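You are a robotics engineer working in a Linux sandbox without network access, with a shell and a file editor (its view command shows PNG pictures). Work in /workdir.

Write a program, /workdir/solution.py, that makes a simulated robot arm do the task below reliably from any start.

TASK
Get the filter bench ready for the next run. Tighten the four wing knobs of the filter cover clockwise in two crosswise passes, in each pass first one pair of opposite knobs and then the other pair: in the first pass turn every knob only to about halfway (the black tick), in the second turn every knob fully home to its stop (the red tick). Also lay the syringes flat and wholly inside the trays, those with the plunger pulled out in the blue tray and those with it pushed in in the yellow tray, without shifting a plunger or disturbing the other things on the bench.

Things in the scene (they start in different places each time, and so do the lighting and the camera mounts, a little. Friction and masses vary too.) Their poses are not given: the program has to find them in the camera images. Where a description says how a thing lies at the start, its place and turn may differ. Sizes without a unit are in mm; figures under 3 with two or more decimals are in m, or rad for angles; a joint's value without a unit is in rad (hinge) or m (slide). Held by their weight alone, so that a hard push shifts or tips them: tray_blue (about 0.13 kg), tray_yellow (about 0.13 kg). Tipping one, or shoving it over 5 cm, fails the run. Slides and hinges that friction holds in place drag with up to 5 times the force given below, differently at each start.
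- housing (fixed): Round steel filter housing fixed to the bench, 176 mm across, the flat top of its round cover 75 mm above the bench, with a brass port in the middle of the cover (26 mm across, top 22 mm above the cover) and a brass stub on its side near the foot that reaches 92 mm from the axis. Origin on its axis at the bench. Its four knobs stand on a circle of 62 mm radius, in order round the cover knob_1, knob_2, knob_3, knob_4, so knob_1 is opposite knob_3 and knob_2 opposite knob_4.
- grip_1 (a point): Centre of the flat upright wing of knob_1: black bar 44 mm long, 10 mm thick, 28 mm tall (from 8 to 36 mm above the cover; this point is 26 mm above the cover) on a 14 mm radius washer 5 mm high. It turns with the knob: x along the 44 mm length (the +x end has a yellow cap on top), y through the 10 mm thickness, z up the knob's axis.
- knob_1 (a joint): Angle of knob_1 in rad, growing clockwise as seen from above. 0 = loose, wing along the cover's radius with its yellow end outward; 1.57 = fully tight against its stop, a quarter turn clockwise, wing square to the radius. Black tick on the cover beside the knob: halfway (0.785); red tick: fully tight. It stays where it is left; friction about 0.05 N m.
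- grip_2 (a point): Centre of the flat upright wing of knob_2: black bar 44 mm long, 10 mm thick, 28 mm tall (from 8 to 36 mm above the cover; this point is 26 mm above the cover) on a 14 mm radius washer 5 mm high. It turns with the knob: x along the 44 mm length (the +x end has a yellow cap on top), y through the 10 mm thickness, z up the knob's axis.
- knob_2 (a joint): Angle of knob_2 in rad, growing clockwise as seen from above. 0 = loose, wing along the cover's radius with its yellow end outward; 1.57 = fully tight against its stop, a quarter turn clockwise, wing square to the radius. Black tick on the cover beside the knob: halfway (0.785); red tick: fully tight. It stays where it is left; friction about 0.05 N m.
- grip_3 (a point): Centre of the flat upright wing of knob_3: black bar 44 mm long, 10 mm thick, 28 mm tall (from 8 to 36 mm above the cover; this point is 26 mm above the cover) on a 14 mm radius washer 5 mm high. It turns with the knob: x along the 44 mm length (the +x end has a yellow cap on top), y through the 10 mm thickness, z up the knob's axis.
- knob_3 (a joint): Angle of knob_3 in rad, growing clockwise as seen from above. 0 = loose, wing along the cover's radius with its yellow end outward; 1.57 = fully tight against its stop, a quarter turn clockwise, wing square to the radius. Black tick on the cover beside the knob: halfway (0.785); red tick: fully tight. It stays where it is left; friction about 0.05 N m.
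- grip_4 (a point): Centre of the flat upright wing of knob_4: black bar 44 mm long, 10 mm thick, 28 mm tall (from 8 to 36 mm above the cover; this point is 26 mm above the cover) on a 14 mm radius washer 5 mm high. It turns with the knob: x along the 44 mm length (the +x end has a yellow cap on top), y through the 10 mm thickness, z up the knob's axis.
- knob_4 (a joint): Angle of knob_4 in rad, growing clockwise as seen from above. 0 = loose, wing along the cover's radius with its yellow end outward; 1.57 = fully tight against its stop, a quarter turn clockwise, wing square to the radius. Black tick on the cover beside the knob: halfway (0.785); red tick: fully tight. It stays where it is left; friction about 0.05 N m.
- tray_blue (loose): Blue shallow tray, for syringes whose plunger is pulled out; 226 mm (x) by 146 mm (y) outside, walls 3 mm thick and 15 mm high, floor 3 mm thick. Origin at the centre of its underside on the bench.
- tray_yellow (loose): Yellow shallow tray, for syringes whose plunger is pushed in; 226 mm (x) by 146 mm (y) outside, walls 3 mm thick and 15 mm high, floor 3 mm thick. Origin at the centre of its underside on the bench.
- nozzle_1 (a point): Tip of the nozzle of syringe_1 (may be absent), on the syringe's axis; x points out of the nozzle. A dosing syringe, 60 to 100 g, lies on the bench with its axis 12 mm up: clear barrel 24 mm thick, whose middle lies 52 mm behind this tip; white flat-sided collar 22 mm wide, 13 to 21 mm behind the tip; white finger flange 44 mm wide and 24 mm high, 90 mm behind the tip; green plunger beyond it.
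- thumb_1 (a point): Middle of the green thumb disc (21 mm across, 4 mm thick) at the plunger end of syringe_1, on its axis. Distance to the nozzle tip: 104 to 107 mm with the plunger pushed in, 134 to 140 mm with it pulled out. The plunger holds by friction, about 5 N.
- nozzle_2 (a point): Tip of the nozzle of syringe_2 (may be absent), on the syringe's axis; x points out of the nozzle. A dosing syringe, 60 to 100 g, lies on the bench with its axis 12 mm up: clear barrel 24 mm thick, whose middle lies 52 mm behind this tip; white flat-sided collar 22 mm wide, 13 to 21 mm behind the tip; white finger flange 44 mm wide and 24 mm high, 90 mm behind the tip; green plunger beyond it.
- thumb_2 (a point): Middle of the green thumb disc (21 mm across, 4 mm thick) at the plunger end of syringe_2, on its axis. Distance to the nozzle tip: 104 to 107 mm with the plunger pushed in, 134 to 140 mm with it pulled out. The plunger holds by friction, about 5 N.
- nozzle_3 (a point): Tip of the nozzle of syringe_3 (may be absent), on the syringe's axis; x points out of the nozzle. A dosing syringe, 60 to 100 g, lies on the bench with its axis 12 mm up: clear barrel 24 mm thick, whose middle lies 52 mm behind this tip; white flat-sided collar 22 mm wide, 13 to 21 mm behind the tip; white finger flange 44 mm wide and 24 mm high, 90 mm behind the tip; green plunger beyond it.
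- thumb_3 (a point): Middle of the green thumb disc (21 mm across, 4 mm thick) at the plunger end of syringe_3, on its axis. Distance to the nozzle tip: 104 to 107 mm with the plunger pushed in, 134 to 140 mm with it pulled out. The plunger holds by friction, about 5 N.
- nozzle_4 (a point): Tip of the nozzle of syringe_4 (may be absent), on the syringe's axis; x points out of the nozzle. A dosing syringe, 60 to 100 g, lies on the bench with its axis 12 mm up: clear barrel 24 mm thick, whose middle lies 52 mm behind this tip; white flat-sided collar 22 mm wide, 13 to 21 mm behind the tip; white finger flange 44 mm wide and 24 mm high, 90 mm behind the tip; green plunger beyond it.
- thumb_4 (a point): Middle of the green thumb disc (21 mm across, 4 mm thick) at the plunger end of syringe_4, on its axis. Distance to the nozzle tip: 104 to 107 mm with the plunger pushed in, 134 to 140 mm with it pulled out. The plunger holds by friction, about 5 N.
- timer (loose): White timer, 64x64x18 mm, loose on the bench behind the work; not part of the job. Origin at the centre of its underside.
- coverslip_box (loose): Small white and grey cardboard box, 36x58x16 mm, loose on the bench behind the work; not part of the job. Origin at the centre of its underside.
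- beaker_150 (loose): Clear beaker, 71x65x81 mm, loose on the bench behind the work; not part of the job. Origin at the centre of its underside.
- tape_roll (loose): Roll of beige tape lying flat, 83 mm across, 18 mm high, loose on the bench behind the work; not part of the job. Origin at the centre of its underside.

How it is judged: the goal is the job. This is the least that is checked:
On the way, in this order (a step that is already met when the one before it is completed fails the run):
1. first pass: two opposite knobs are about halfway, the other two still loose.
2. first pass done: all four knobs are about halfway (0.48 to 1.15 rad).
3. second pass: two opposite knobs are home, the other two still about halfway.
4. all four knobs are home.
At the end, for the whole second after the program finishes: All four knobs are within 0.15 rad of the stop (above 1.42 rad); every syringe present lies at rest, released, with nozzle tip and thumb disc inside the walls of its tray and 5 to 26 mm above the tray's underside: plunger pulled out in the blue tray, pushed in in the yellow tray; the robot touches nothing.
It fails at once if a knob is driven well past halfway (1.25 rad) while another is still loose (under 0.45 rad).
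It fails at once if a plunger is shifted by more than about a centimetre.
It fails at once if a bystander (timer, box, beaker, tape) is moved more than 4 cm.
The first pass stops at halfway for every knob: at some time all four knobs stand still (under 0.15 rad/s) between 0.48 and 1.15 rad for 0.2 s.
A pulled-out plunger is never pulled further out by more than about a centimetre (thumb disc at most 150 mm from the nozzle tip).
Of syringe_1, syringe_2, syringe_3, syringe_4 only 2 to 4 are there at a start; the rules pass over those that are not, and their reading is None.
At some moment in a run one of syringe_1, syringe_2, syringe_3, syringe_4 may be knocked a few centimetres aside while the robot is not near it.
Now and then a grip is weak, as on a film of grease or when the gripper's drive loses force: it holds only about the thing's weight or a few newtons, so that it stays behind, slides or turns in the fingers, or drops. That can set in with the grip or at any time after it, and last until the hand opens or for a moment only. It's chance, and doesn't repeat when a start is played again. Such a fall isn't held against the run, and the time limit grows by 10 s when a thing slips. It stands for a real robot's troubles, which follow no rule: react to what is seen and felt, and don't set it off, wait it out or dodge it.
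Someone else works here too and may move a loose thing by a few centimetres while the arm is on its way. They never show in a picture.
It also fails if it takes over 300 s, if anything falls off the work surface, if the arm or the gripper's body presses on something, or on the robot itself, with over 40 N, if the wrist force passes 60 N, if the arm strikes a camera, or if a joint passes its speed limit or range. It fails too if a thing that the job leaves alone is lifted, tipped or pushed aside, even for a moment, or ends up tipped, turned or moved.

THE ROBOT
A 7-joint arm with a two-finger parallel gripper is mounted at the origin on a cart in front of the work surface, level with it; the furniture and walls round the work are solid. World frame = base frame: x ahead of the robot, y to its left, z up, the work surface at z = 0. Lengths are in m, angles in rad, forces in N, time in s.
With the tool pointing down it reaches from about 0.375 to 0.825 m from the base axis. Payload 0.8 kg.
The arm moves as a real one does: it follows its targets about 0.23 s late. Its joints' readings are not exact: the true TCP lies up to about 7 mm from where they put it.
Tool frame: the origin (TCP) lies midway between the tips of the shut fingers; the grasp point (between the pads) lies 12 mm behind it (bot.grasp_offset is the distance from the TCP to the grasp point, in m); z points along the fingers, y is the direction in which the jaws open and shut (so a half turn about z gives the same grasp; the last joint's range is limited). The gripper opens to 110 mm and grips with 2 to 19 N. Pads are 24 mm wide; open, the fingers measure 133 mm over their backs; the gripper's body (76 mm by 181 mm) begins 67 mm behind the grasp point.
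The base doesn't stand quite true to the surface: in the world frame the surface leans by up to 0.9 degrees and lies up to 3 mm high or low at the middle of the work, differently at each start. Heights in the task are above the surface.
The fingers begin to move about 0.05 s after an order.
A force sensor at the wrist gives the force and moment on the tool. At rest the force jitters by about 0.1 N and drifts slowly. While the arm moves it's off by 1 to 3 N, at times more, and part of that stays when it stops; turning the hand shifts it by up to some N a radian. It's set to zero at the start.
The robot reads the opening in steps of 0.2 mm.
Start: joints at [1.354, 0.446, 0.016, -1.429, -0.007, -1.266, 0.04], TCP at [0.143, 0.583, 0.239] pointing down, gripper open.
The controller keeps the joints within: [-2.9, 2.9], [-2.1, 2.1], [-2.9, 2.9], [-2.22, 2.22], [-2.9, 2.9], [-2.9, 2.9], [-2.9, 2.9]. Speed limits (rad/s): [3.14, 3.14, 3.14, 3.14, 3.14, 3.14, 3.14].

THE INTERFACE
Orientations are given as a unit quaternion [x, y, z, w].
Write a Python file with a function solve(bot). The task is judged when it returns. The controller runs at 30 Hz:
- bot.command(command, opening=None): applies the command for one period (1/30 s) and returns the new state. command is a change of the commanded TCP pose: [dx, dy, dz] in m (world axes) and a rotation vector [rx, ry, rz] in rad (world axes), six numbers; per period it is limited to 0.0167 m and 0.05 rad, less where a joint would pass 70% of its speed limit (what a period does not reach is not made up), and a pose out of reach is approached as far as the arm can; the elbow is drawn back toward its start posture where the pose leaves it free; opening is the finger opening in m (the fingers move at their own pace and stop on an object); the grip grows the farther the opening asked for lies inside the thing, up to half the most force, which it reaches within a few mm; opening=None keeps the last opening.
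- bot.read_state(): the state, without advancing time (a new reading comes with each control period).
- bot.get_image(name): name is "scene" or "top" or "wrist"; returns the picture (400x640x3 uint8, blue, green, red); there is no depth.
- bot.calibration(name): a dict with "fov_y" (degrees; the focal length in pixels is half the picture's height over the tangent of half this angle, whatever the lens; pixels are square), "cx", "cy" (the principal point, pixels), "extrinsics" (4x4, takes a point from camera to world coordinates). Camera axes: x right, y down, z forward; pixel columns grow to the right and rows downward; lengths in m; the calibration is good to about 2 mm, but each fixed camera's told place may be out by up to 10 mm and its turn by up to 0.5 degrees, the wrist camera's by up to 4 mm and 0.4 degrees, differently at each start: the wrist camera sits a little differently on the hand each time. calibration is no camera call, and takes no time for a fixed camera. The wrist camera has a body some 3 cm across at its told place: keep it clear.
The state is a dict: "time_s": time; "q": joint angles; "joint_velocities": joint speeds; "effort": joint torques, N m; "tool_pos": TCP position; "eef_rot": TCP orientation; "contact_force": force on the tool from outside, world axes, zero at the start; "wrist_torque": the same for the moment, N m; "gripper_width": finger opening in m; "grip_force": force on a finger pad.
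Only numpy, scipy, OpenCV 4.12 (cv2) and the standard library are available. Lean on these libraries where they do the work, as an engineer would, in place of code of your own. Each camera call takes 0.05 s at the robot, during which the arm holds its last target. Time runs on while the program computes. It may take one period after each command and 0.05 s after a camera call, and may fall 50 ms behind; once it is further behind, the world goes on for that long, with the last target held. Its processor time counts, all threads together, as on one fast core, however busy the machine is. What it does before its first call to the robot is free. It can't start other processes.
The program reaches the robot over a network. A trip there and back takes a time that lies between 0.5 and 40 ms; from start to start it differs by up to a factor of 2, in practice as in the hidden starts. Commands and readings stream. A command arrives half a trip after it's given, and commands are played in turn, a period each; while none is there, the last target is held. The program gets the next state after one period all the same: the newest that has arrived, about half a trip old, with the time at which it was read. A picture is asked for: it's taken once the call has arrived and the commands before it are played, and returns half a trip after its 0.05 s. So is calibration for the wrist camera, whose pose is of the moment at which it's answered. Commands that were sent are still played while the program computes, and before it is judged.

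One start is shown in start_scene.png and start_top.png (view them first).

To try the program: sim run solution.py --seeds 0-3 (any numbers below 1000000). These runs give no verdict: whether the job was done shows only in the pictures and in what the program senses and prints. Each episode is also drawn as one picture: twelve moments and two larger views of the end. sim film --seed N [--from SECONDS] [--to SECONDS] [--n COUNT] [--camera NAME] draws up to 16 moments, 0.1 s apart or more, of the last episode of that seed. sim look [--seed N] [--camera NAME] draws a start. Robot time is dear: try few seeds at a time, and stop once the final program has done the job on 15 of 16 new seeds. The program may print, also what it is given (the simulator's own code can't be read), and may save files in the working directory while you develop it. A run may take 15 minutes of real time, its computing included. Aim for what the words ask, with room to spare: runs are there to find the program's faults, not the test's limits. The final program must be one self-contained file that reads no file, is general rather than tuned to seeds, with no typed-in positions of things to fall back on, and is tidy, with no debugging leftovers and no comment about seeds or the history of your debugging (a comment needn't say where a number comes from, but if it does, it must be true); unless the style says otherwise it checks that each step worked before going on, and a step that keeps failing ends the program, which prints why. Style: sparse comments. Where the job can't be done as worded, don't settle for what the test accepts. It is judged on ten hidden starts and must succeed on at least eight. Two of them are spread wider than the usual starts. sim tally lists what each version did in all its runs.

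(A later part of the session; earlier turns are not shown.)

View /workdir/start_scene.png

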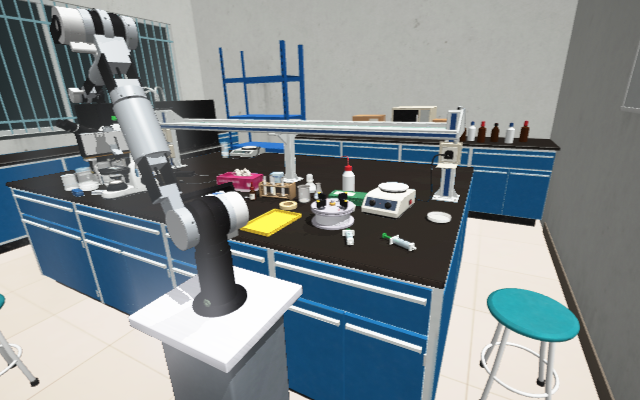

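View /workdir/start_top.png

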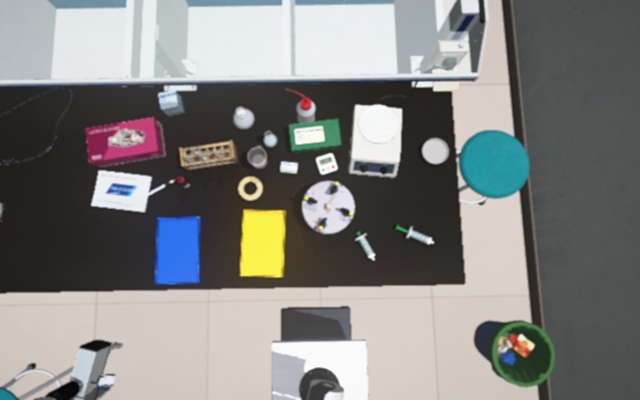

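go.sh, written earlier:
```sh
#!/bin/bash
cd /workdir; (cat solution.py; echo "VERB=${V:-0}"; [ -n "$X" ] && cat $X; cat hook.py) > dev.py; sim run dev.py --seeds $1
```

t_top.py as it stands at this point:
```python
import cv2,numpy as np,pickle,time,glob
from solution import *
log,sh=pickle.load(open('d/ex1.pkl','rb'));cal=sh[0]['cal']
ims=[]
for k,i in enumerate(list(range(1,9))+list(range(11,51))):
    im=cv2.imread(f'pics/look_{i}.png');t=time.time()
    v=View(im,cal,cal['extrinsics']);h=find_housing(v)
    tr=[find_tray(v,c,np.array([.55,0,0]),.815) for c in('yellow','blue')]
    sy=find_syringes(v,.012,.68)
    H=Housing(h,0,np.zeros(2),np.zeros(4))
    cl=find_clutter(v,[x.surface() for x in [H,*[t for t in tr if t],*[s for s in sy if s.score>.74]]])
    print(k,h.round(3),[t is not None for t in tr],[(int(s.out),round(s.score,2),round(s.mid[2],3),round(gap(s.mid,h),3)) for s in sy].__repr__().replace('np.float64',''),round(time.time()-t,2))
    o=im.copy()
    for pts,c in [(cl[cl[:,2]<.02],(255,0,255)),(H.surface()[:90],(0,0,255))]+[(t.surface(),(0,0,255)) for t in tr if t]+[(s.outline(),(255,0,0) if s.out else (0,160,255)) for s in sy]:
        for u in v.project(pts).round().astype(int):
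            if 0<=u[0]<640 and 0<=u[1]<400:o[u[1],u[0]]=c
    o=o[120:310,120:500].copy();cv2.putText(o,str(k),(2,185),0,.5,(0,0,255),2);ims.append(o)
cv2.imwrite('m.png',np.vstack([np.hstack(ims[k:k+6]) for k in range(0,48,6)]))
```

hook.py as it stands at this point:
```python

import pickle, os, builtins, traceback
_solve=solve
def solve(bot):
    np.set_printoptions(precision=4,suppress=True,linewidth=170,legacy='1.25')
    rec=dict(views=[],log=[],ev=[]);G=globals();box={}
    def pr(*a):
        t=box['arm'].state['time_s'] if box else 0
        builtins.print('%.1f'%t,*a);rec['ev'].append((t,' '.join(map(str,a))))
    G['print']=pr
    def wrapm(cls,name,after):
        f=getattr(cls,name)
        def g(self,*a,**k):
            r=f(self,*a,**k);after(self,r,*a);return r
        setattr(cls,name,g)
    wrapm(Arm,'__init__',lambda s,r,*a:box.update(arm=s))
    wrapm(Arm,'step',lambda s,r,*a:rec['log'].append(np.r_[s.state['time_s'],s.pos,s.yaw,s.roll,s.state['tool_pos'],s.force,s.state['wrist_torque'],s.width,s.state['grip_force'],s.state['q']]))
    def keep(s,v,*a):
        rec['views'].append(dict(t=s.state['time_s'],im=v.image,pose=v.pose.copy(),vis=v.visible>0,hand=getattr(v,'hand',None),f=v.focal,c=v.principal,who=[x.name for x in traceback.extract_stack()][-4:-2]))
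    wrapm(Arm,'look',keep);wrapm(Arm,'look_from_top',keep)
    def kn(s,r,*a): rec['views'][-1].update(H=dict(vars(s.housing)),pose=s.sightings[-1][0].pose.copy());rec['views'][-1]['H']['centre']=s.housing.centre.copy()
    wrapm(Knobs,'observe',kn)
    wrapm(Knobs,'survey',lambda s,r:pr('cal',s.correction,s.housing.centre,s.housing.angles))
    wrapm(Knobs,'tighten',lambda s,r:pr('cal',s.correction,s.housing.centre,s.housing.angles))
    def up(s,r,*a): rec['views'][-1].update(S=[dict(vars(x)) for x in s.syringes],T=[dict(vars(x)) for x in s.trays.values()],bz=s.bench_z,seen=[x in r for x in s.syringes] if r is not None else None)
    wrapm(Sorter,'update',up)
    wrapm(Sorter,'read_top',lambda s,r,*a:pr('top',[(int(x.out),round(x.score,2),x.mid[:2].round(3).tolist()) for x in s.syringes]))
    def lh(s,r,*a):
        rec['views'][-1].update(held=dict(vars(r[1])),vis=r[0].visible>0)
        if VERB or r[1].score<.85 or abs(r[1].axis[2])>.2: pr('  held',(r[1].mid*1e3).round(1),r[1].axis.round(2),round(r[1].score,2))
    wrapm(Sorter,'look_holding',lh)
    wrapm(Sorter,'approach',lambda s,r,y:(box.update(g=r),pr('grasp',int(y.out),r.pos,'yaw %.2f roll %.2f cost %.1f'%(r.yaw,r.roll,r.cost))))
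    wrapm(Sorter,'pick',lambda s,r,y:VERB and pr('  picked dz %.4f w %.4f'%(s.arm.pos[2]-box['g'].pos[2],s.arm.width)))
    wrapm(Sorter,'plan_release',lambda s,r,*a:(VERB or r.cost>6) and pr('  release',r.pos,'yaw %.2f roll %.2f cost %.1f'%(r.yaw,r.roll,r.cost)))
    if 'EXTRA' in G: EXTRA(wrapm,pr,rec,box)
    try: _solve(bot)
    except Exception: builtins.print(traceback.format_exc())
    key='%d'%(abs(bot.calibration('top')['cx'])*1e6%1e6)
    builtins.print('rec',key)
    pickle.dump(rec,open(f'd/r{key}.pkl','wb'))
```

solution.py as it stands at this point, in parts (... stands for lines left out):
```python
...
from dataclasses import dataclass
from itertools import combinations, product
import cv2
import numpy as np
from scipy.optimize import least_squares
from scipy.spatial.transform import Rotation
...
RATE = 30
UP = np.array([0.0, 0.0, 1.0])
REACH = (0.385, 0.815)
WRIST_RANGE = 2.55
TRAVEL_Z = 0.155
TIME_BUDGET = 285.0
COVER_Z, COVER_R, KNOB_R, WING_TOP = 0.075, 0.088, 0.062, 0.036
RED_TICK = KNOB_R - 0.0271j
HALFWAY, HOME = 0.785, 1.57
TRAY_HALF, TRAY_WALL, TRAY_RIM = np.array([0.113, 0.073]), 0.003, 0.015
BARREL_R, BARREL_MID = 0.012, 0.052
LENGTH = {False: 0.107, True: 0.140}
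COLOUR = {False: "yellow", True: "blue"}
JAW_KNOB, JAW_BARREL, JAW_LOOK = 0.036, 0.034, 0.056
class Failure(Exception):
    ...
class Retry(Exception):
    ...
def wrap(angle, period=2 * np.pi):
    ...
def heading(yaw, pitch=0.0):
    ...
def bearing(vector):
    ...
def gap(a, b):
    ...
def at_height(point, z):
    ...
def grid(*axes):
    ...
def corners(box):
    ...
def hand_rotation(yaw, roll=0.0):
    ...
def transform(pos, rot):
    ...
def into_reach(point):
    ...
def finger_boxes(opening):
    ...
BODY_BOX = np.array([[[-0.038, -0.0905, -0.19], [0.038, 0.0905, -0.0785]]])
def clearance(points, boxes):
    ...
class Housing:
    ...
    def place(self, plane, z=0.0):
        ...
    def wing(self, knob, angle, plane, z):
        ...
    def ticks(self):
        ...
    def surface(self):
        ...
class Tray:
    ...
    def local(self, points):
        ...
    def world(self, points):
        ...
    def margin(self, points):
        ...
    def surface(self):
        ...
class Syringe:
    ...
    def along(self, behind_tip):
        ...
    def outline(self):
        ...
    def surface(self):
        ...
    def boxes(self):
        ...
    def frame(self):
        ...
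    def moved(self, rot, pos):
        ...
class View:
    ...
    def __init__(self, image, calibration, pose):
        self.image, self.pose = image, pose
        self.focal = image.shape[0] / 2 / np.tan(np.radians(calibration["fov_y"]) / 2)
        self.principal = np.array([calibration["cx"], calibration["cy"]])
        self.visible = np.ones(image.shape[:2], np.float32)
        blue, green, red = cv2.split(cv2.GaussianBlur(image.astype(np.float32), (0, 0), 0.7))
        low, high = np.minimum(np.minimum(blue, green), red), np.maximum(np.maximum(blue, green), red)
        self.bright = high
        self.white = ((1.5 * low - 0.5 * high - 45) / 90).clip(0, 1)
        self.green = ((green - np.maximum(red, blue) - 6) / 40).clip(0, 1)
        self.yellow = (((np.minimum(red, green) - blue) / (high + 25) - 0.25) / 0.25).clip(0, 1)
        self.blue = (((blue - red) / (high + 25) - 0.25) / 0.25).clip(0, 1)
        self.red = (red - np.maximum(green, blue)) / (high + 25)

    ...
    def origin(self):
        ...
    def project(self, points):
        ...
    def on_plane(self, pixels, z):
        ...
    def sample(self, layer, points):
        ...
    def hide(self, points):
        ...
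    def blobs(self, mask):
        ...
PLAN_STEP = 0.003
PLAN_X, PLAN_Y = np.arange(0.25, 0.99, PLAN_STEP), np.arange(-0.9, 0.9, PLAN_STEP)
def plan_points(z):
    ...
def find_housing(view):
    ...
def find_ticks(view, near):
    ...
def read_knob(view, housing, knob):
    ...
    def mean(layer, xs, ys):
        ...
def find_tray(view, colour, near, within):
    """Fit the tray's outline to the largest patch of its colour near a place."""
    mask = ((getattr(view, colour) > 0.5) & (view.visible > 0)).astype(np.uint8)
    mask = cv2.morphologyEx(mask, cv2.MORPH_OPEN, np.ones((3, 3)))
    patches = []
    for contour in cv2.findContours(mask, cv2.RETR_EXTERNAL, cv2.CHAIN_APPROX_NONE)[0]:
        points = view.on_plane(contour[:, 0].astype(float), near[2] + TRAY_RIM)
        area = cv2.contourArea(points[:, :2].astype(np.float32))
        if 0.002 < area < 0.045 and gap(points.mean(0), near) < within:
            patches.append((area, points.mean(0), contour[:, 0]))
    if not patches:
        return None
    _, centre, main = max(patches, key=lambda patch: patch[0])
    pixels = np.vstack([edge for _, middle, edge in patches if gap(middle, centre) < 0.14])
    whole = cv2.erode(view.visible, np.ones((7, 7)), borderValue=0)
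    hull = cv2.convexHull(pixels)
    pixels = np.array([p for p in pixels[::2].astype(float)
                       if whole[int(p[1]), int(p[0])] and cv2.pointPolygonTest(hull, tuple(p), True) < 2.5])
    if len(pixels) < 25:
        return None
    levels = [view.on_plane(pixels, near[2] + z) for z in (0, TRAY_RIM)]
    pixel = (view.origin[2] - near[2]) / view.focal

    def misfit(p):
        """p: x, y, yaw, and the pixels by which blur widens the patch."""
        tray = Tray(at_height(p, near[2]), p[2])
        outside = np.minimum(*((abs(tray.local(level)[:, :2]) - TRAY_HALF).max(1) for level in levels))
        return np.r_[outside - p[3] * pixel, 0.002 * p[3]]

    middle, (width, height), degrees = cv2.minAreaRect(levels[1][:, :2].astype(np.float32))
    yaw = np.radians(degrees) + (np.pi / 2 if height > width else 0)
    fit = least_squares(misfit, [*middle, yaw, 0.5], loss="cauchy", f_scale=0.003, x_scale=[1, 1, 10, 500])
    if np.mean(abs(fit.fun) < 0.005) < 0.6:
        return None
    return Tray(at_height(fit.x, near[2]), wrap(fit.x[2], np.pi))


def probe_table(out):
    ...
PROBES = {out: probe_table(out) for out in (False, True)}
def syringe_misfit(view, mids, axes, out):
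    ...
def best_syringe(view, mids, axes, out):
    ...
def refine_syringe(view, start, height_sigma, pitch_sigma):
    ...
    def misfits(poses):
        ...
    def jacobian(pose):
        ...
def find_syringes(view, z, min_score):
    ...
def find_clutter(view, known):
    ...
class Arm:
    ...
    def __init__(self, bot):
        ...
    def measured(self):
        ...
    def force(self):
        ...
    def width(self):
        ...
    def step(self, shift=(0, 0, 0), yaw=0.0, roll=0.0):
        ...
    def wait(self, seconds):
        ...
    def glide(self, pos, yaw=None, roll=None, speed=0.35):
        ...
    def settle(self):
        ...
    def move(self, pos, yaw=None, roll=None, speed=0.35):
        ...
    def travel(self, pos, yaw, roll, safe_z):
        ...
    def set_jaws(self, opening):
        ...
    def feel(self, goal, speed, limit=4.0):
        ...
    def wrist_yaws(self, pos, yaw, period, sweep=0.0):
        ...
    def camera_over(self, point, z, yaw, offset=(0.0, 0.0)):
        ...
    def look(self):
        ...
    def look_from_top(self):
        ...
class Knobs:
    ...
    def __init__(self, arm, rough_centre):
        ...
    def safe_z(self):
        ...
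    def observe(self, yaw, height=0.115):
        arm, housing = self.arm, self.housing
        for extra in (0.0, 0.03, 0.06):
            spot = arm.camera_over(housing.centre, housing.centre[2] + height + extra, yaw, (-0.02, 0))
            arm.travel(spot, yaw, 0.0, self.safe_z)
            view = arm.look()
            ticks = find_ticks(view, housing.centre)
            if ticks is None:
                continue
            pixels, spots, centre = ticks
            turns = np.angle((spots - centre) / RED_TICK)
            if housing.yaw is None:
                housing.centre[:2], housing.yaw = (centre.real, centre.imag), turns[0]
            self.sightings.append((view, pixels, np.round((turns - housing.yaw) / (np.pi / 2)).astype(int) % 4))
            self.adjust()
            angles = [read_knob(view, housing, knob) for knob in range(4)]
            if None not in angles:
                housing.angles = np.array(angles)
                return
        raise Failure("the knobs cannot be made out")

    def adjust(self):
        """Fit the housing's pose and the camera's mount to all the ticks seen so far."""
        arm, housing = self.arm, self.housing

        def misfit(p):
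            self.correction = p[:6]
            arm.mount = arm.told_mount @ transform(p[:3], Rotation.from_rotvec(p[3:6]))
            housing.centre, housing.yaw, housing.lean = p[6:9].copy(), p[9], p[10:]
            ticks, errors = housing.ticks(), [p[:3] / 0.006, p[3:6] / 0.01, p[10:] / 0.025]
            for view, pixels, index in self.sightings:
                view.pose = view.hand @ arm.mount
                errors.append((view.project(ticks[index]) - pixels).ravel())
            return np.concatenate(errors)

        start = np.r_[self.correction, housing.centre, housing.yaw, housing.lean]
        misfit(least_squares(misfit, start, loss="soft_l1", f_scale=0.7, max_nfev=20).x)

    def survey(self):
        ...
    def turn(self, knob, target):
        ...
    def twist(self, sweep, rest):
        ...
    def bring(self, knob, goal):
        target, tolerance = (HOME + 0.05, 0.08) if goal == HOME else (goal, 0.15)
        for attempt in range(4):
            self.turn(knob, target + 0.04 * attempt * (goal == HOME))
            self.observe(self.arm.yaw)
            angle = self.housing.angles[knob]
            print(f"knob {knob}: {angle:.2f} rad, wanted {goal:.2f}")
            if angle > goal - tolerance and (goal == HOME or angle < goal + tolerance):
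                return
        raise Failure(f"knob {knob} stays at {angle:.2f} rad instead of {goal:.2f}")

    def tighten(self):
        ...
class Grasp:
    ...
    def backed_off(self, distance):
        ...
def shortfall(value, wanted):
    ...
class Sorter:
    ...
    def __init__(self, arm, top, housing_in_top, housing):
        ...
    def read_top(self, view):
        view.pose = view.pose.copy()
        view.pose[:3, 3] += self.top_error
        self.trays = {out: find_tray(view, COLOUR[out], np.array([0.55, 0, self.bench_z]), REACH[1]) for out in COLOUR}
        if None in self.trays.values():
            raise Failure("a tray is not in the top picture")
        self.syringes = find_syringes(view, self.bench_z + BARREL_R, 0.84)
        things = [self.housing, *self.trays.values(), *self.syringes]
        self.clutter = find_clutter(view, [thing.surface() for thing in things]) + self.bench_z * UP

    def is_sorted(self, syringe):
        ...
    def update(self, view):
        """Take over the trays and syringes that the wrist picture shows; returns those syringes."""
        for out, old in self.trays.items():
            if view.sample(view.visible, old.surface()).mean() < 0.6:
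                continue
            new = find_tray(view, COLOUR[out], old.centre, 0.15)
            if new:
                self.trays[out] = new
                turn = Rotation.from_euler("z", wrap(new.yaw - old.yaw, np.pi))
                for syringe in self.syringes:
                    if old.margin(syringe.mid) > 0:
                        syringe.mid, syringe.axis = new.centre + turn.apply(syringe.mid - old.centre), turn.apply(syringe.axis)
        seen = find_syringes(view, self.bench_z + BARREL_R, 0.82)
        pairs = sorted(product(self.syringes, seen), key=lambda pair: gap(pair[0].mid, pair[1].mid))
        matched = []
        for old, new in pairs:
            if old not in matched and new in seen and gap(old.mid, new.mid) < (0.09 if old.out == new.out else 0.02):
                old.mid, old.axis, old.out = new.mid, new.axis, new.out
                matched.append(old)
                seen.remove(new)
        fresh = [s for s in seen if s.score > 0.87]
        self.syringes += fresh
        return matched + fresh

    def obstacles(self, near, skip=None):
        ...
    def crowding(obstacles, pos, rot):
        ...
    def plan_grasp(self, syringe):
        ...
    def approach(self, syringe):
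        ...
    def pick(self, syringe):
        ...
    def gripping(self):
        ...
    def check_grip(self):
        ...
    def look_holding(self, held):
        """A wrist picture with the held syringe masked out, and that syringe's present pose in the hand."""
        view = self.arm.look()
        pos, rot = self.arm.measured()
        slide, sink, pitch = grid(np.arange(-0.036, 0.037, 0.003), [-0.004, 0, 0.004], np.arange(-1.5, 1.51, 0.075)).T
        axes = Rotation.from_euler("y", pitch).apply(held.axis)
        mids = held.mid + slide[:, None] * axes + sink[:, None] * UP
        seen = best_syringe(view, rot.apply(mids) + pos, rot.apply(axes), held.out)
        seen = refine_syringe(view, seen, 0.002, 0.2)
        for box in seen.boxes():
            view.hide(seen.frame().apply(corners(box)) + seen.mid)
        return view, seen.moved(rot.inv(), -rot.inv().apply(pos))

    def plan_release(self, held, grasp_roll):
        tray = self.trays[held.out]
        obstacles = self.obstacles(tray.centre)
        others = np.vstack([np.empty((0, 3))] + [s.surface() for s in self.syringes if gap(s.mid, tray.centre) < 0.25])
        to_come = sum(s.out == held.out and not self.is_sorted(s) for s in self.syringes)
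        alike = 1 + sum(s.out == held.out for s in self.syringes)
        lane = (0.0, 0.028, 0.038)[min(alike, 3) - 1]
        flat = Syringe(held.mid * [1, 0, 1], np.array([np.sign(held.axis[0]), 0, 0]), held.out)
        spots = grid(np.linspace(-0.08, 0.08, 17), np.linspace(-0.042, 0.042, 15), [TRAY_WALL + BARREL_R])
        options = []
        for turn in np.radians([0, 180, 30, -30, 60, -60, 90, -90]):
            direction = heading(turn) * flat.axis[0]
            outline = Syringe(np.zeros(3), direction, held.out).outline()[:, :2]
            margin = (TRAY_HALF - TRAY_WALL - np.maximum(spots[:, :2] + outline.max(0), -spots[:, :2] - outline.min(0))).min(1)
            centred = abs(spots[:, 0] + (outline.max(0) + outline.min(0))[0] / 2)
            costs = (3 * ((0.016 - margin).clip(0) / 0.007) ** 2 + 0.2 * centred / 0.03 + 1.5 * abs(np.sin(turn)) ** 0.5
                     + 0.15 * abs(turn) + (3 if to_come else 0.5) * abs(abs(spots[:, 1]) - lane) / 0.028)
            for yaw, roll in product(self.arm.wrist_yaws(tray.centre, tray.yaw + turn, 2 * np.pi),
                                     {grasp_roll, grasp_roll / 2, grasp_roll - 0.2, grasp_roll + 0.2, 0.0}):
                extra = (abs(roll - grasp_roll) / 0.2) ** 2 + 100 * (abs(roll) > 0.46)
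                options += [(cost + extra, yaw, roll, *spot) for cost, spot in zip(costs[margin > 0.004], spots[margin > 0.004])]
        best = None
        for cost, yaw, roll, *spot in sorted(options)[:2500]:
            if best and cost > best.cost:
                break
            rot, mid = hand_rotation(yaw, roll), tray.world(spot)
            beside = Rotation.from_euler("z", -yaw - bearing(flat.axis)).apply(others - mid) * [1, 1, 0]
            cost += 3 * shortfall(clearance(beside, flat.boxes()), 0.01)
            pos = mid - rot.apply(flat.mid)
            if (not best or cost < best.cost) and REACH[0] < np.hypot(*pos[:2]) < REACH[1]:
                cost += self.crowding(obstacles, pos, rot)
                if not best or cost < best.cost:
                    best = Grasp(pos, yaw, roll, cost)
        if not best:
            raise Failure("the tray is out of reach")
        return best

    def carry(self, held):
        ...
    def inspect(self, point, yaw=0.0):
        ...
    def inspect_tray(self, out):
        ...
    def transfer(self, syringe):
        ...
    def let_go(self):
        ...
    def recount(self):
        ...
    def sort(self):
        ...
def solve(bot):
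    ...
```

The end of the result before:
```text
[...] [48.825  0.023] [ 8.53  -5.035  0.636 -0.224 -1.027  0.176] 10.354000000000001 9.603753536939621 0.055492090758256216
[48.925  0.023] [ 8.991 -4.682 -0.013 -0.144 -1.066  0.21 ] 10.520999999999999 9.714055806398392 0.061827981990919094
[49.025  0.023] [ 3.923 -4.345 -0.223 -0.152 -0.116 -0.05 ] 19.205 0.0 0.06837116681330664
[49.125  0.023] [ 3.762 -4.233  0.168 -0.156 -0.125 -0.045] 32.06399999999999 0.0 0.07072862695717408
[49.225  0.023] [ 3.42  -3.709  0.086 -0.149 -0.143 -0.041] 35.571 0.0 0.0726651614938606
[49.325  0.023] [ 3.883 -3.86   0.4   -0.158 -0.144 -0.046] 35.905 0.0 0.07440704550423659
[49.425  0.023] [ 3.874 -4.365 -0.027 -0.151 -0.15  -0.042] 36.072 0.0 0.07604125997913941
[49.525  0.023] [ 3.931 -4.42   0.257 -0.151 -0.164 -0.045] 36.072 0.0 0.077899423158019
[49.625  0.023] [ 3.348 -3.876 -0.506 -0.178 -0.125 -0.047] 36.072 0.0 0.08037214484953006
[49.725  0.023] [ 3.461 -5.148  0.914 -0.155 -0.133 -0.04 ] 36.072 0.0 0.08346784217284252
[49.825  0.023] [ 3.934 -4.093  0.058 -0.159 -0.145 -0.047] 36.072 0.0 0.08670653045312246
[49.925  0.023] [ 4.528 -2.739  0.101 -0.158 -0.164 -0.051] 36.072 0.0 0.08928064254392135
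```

```bash
cd /workdir; cat > ed.py <<'E'
s=open('solution.py').read()
def rep(a,b):
    global s
    assert s.count(a)==1,(s.count(a),a)
    s=s.replace(a,b)
def between(a,b,new):
    global s
    assert s.count(a)==1,a
    i=s.index(a);j=s.index(b,i);s=s[:i]+new+s[j:]
def save(): open('solution.py','w').write(s)
E
python3 - <<'E'
from ed import *
rep('''        outside = np.minimum(*((abs(tray.local(level)[:, :2]) - TRAY_HALF).max(1) for level in levels))
        return np.r_[outside - p[3] * pixel, 0.002 * p[3]]
''','''        return np.minimum(*((abs(tray.local(level)[:, :2]) - TRAY_HALF).max(1) for level in levels))
''')
rep('''    pixel = (view.origin[2] - near[2]) / view.focal
''','')
rep('''        """p: x, y, yaw, and the pixels by which blur widens the patch."""
''','')
rep('[*middle, yaw, 0.5], loss="cauchy", f_scale=0.003, x_scale=[1, 1, 10, 500])','[*middle, yaw], loss="cauchy", f_scale=0.003, x_scale=[1, 1, 10])')
rep('(((blue - red) / (high + 25)','((np.minimum(blue - red, 2 * (blue - green)) / (high + 25)')
rep('np.array([0.55, 0, self.bench_z]), REACH[1])','self.bench_z * UP, REACH[1] + 0.1)')
between('''            ticks = find_ticks(view, housing.centre)''','''            angles = [read_knob''','''            ticks = find_ticks(view, housing.centre)
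            if ticks:
                self.add_sighting(view, *ticks)
            elif len(self.sightings) < 3:
                continue
''')
rep('''    def adjust(self):
        """Fit the housing's pose and the camera's mount to all the ticks seen so far."""
        arm, housing = self.arm, self.housing
''','''    def add_sighting(self, view, pixels, spots, centre):
        """Fit the housing's pose and the camera's mount to all the ticks seen so far."""
        arm, housing = self.arm, self.housing
        turns = np.angle((spots - centre) / RED_TICK)
        if housing.yaw is None:
            housing.centre[:2], housing.yaw = (centre.real, centre.imag), turns[0]
        index = np.round((turns - housing.yaw) / (np.pi / 2)).astype(int) % 4
        uncovered = housing.angles[index] < 1.1
        self.sightings.append((view, pixels[uncovered], index[uncovered]))
''')
rep('''            for view, pixels, index in self.sightings:
                view.pose = view.hand @ arm.mount
                errors.append((view.project(ticks[index]) - pixels).ravel())''','''            for picture, seen, which in self.sightings:
                picture.pose = picture.hand @ arm.mount
                errors.append((picture.project(ticks[which]) - seen).ravel())''')
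rep('''            ticks = find_ticks(view, housing.centre)
''','''            ticks = housing.angles.max() < 1.1 and find_ticks(view, housing.centre)
''')
rep('''        index = np.round((turns - housing.yaw) / (np.pi / 2)).astype(int) % 4
        uncovered = housing.angles[index] < 1.1
        self.sightings.append((view, pixels[uncovered], index[uncovered]))
''','''        self.sightings.append((view, pixels, np.round((turns - housing.yaw) / (np.pi / 2)).astype(int) % 4))
''')
rep('(HOME + 0.05, 0.08)','(HOME + 0.08, 0.07)')
rep('''            if old not in matched and new in seen and gap(old.mid, new.mid) < (0.09 if old.out == new.out else 0.02):
                old.mid, old.axis, old.out = new.mid, new.axis, new.out
                matched.append(old)
                seen.remove(new)
        fresh = [s for s in seen if s.score > 0.87]
''','''            if old not in matched and new in seen and old.out == new.out and gap(old.mid, new.mid) < 0.09:
                old.mid, old.axis = new.mid, new.axis
                matched.append(old)
                seen.remove(new)
        fresh = [s for s in seen if s.score > 0.88 and all(gap(s.mid, old.mid) > 0.018 for old in self.syringes)
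                 and view.sample(view.visible, s.along(np.linspace(0, LENGTH[True], 12))).min() > 0.5]
''')
rep("flat = Syringe(held.mid * [1, 0, 1],","flat = Syringe(held.mid,")
rep('''        return view, seen.moved(rot.inv(), -rot.inv().apply(pos))
''','''        seen = seen.moved(rot.inv(), -rot.inv().apply(pos))
        seen.mid[1:] = held.mid[1:]
        return view, seen
''')
save()
E
sed -i 's/np.array(\[.55,0,0\]),.815/np.zeros(3),.915/' t_top.py; python3 t_top.py | grep -c False
sed -i "s/,pose=s.sightings\[-1\]\[0\].pose.copy())/,pose=rec['views'][-1]['hand']@s.arm.mount)/" hook.py
V=1 ./go.sh 6,20,28,34
```

```text
0
seed 6: ran (178.33 s, 1.26 s of it while the program computed)
  peaks (forces smoothed over 0.04 s; joint_speed as a share of its limit): {'wrist_N': 11.61, 'joint_speed': 0.57}; upsets: ['syringe_1 knocked at 21.8 s']
  printed:
    10.7 cal [-0.0013 -0.0006 -0.0002  0.0039 -0.0013 -0.0006] [ 0.5288 -0.0617  0.0836] [0.1345 0.1998 0.1907 0.1238]
    18.7 knob 0: 0.80 rad, wanted 0.79
    25.2 knob 2: 0.78 rad, wanted 0.79
    34.2 knob 1: 0.78 rad, wanted 0.79
    41.9 knob 3: 0.81 rad, wanted 0.79
    51.6 knob 0: 1.62 rad, wanted 1.57
    59.6 knob 2: 1.60 rad, wanted 1.57
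    68.3 knob 1: 1.63 rad, wanted 1.57
    77.2 knob 3: 1.61 rad, wanted 1.57
    77.2 cal [-0.0016 -0.0008 -0.0002  0.0036 -0.0004  0.0004] [ 0.529  -0.0617  0.084 ] [1.6268 1.6174 1.604  1.6148]
    77.2 top [(1, 0.97, [0.433, -0.289]), (1, 0.96, [0.582, -0.27]), (0, 0.96, [0.501, -0.204]), (0, 0.94, [0.557, -0.45])]
    83.0 grasp 1 [ 0.4328 -0.2467  0.009 ] yaw 0.04 roll -0.00 cost 0.3
    87.0   picked dz -0.0006 w 0.0239
    87.9   held [  9.5   0.  -11.9] [ 1.   -0.02  0.03] 0.86
    92.1   held [  6.5   0.  -11.9] [ 0.99 -0.02  0.1 ] 0.84
    92.1   release [0.5294 0.1716 0.0121] yaw -0.02 roll -0.00 cost 0.2
    93.9   held [  9.4   0.  -11.9] [ 1.   -0.02  0.04] 0.86
    102.9 grasp 1 [ 0.58   -0.2692  0.009 ] yaw 0.26 roll -0.00 cost 0.0
    106.8   picked dz -0.0012 w 0.0239
    107.7   held [ -2.4   0.  -12. ] [ 0.99 -0.04  0.11] 0.84
    112.0   held [ -2.4   0.  -12. ] [ 1.   -0.04  0.04] 0.84
    112.0   release [0.5172 0.1239 0.012 ] yaw -0.02 roll -0.00 cost 0.7
    114.1   held [ -2.3   0.  -12. ] [ 1.   -0.04  0.04] 0.84
    124.6 grasp 0 [ 0.5546 -0.4481  0.009 ] yaw -1.85 roll -0.00 cost 0.0
    129.5   picked dz -0.0009 w 0.0239
    130.4   held [ -2.4   0.  -12. ] [ 1.   -0.04 -0.01] 0.84
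    136.1   held [  0.6   0.  -12. ] [ 1.   -0.04  0.05] 0.84
    136.1   release [0.48   0.2724 0.012 ] yaw 0.06 roll -0.00 cost 0.2
    139.0   held [ -2.7   0.  -12. ] [ 0.99 -0.06  0.09] 0.84
    149.3 grasp 0 [ 0.4979 -0.1991  0.0106] yaw 0.24 roll 0.08 cost 0.6
    153.5   picked dz -0.0008 w 0.0239
    154.4   held [ -0.1   0.  -11.3] [ 1.   -0.    0.04] 0.84
    159.0   held [ -0.1   0.  -11.3] [ 1.   -0.02  0.04] 0.84
    159.0   release [0.4753 0.3362 0.0127] yaw 0.06 roll 0.07 cost 0.0
    161.0   held [ -2.7   0.  -11.3] [ 0.97 -0.04  0.22] 0.84
    169.7 top [(0, 0.97, [0.48, 0.274]), (0, 0.97, [0.478, 0.335])]
    175.6 done: four knobs home, 4 syringes in their trays
    rec 99999
seed 20: stopped at 284.34 s: the program stopped with an error, or used up its computing time (284.34 s, 0.06 s of it while the program computed)
  peaks (forces smoothed over 0.04 s; joint_speed as a share of its limit): {'wrist_N': 8.88, 'joint_speed': 0.42}; upsets: ['syringe_1 was moved 26 mm at 30.4 s']
  printed:
    Traceback (most recent call last):
      File "/workdir/dev.py", line 1006, in solve
        pickle.dump(rec,open(f'd/r{key}.pkl','wb'))
        ~~~~~~~~~~~^^^^^^^^^^^^^^^^^^^^^^^^^^^^^^^^
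    OSError: [Errno 27] File too large
    10.6 cal [-0.0004 -0.001  -0.0003  0.0027 -0.001  -0.0006] [0.5953 0.0264 0.0798] [0.1211 0.0665 0.1711 0.0993]
    18.6 knob 0: 0.77 rad, wanted 0.79
    25.6 knob 2: 0.78 rad, wanted 0.79
    35.0 knob 1: 0.78 rad, wanted 0.79
    42.6 knob 3: 0.83 rad, wanted 0.79
    52.4 knob 0: 1.60 rad, wanted 1.57
    60.7 knob 2: 1.57 rad, wanted 1.57
    69.5 knob 1: 1.58 rad, wanted 1.57
    77.4 knob 3: 1.66 rad, wanted 1.57
    77.4 cal [-0.0006 -0.0011 -0.0003  0.0026 -0.0003  0.0003] [0.5954 0.0264 0.0801] [1.6133 1.5466 1.5804 1.6578]
    77.4 top [(0, 0.96, [0.588, -0.25]), (1, 0.95, [0.503, -0.274])]
    81.1 grasp 0 [ 0.5861 -0.2444  0.0051] yaw -1.06 roll -0.00 cost 0.0
    84.7   picked dz 0.0036 w 0.0237
    85.6   held [  1.1   0.  -12. ] [-1.    0.01 -0.  ] 0.92
    91.2   held [  1.2   0.  -12. ] [-1.    0.02 -0.01] 0.92
    91.2   release [0.5298 0.4889 0.0081] yaw -0.04 roll -0.00 cost 0.0
    93.7   held [  2.3   0.  -12. ] [-1.    0.02 -0.04] 0.91
    122.1 the syringe does not hold still in the pictures
    142.2 the syringe does not hold still in the pictures
    162.3 the syringe does not hold still in the pictures
    182.5 the syringe does not hold still in the pictures
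    202.6 the syringe does not hold still in the pictures
    222.6 the syringe does not hold still in the pictures
    242.8 the syringe does not hold still in the pictures
    262.9 the syringe does not hold still in the pictures
    283.0 the syringe does not hold still in the pictures
    283.9 stopped: time ran out with a syringe still unsorted
    rec 99999
seed 28: ran (158.86 s, 0.68 s of it while the program computed)
  peaks (forces smoothed over 0.04 s; joint_speed as a share of its limit): {'wrist_N': 11.17, 'joint_speed': 0.47}; upsets: ['syringe_3 knocked at 33.1 s']
  printed:
    10.7 cal [ 0.0007  0.001   0.0003 -0.0004 -0.0007 -0.0003] [ 0.5961 -0.0571  0.0793] [0.0605 0.1362 0.0346 0.2287]
    18.8 knob 0: 0.78 rad, wanted 0.79
    27.1 knob 2: 0.80 rad, wanted 0.79
    36.3 knob 1: 0.82 rad, wanted 0.79
    43.7 knob 3: 0.80 rad, wanted 0.79
    53.5 knob 0: 1.61 rad, wanted 1.57
    61.6 knob 2: 1.60 rad, wanted 1.57
    70.4 knob 1: 1.63 rad, wanted 1.57
    78.4 knob 3: 1.62 rad, wanted 1.57
    78.4 cal [ 0.001   0.0007  0.0003 -0.0019 -0.0011  0.0003] [ 0.596  -0.0573  0.0795] [1.6116 1.5988 1.6057 1.6206]
    78.4 top [(0, 0.97, [0.423, -0.264]), (1, 0.97, [0.636, -0.303]), (0, 0.97, [0.522, -0.172])]
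    84.6 grasp 0 [ 0.3981 -0.2841  0.0045] yaw -1.25 roll -0.00 cost 0.0
    88.4   picked dz 0.0010 w 0.0237
    89.3   held [ -2.    0.  -11.1] [ 1.   -0.03  0.02] 0.85
    93.6   held [ -1.4   0.  -11.1] [ 1.   -0.02  0.01] 0.85
    93.6   release [0.5105 0.1752 0.0084] yaw 0.05 roll -0.00 cost 0.2
    96.2   held [ -2.4   0.  -11.1] [ 1.   -0.02 -0.  ] 0.85
    105.8 grasp 1 [ 0.6323 -0.3     0.0045] yaw -0.48 roll -0.00 cost 0.0
    110.1   picked dz 0.0042 w 0.0237
    111.0   held [ -2.3   0.  -12. ] [ 0.99 -0.03  0.13] 0.84
    116.6   held [ -2.3   0.  -12. ] [ 1.   -0.03  0.07] 0.84
    116.6   release [0.5421 0.4309 0.0075] yaw 0.07 roll -0.00 cost 0.0
    118.6   held [ -2.3   0.  -12. ] [ 1.   -0.02 -0.01] 0.85
    129.0 grasp 0 [ 0.5237 -0.1691  0.014 ] yaw -0.55 roll 0.45 cost 2.5
    133.4   picked dz 0.0037 w 0.0237
    134.3   held [ 0.4  0.  -2. ] [-0.99 -0.01 -0.15] 0.89
    138.0   held [ 0.7  0.  -2. ] [-0.99 -0.01 -0.15] 0.91
    138.0   release [0.4697 0.1289 0.0177] yaw 0.06 roll 0.45 cost 0.4
    140.1   held [-0.4  0.  -2. ] [-1.   -0.    0.07] 0.92
    150.4 top [(0, 0.99, [0.51, 0.177]), (0, 0.98, [0.47, 0.127])]
    156.6 done: four knobs home, 3 syringes in their trays
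    rec 99999
seed 34: ran (156.43 s, 0.82 s of it while the program computed)
  peaks (forces smoothed over 0.04 s; joint_speed as a share of its limit): {'wrist_N': 9.32, 'joint_speed': 0.58}
  printed:
    10.7 cal [ 0.0005 -0.0026 -0.0007  0.004  -0.0013 -0.0013] [ 0.5157 -0.0763  0.0755] [0.0977 0.0588 0.0249 0.1267]
    18.8 knob 0: 0.81 rad, wanted 0.79
    26.5 knob 2: 0.79 rad, wanted 0.79
    35.9 knob 1: 0.79 rad, wanted 0.79
    43.5 knob 3: 0.82 rad, wanted 0.79
    53.1 knob 0: 1.62 rad, wanted 1.57
    60.8 knob 2: 1.60 rad, wanted 1.57
    69.6 knob 1: 1.62 rad, wanted 1.57
    78.3 knob 3: 1.61 rad, wanted 1.57
    78.3 cal [ 0.0006 -0.003  -0.0007  0.0028 -0.0013 -0.0005] [ 0.5159 -0.0764  0.0758] [1.6368 1.6111 1.6022 1.6137]
    78.3 top [(0, 0.95, [0.516, -0.223]), (1, 0.95, [0.405, -0.312]), (1, 0.94, [0.662, -0.163])]
    81.6 grasp 1 [ 0.4055 -0.3141  0.0008] yaw 0.13 roll -0.00 cost 0.0
    85.3   picked dz 0.0012 w 0.0239
    86.3   held [  3.4   0.  -10.5] [-1.  0. -0.] 0.92
    91.1   held [  3.6   0.  -10.5] [-1.  0.  0.] 0.91
    91.1   release [0.4398 0.2182 0.0053] yaw 0.07 roll -0.00 cost 0.2
    94.0   held [  3.6   0.  -10.5] [-1.  0.  0.] 0.92
    103.9 grasp 0 [ 0.5155 -0.2241  0.0073] yaw 0.08 roll 0.30 cost 1.1
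    108.5   picked dz 0.0024 w 0.0237
    109.3   held [ 0.8  0.  -7.1] [ 1.   -0.01  0.1 ] 0.85
    114.8   held [-0.5  0.  -7.1] [ 0.99 -0.02  0.13] 0.85
    114.8   release [0.4724 0.4756 0.009 ] yaw 0.04 roll 0.30 cost 0.0
    117.0   held [-1.2  0.  -7.1] [ 0.98 -0.02  0.2 ] 0.85
    127.8 grasp 1 [ 0.6613 -0.1694  0.0024] yaw -1.57 roll -0.08 cost 21.1
    132.4   picked dz 0.0020 w 0.0237
    133.3   held [ 0.3  0.  -8.9] [-0.99  0.    0.1 ] 0.91
    137.7   held [-2.6  0.  -8.9] [-1.   -0.    0.02] 0.88
    137.7   release [0.4412 0.2811 0.0069] yaw 0.06 roll -0.07 cost 0.0
    140.4   held [-2.4  0.  -8.9] [-1.   -0.01  0.02] 0.91
    149.0 top [(0, 0.98, [0.476, 0.473]), (1, 0.87, [0.441, 0.284]), (1, 0.86, [0.443, 0.224])]
    154.8 done: four knobs home, 3 syringes in their trays
    rec 99999
seed 6 drawn, picture: /workdir/pics/film_7_6.png
seed 20 drawn, picture: /workdir/pics/film_7_20.png
seed 28 drawn, picture: /workdir/pics/film_7_28.png
seed 34 drawn, picture: /workdir/pics/film_7_34.png
4 run
```

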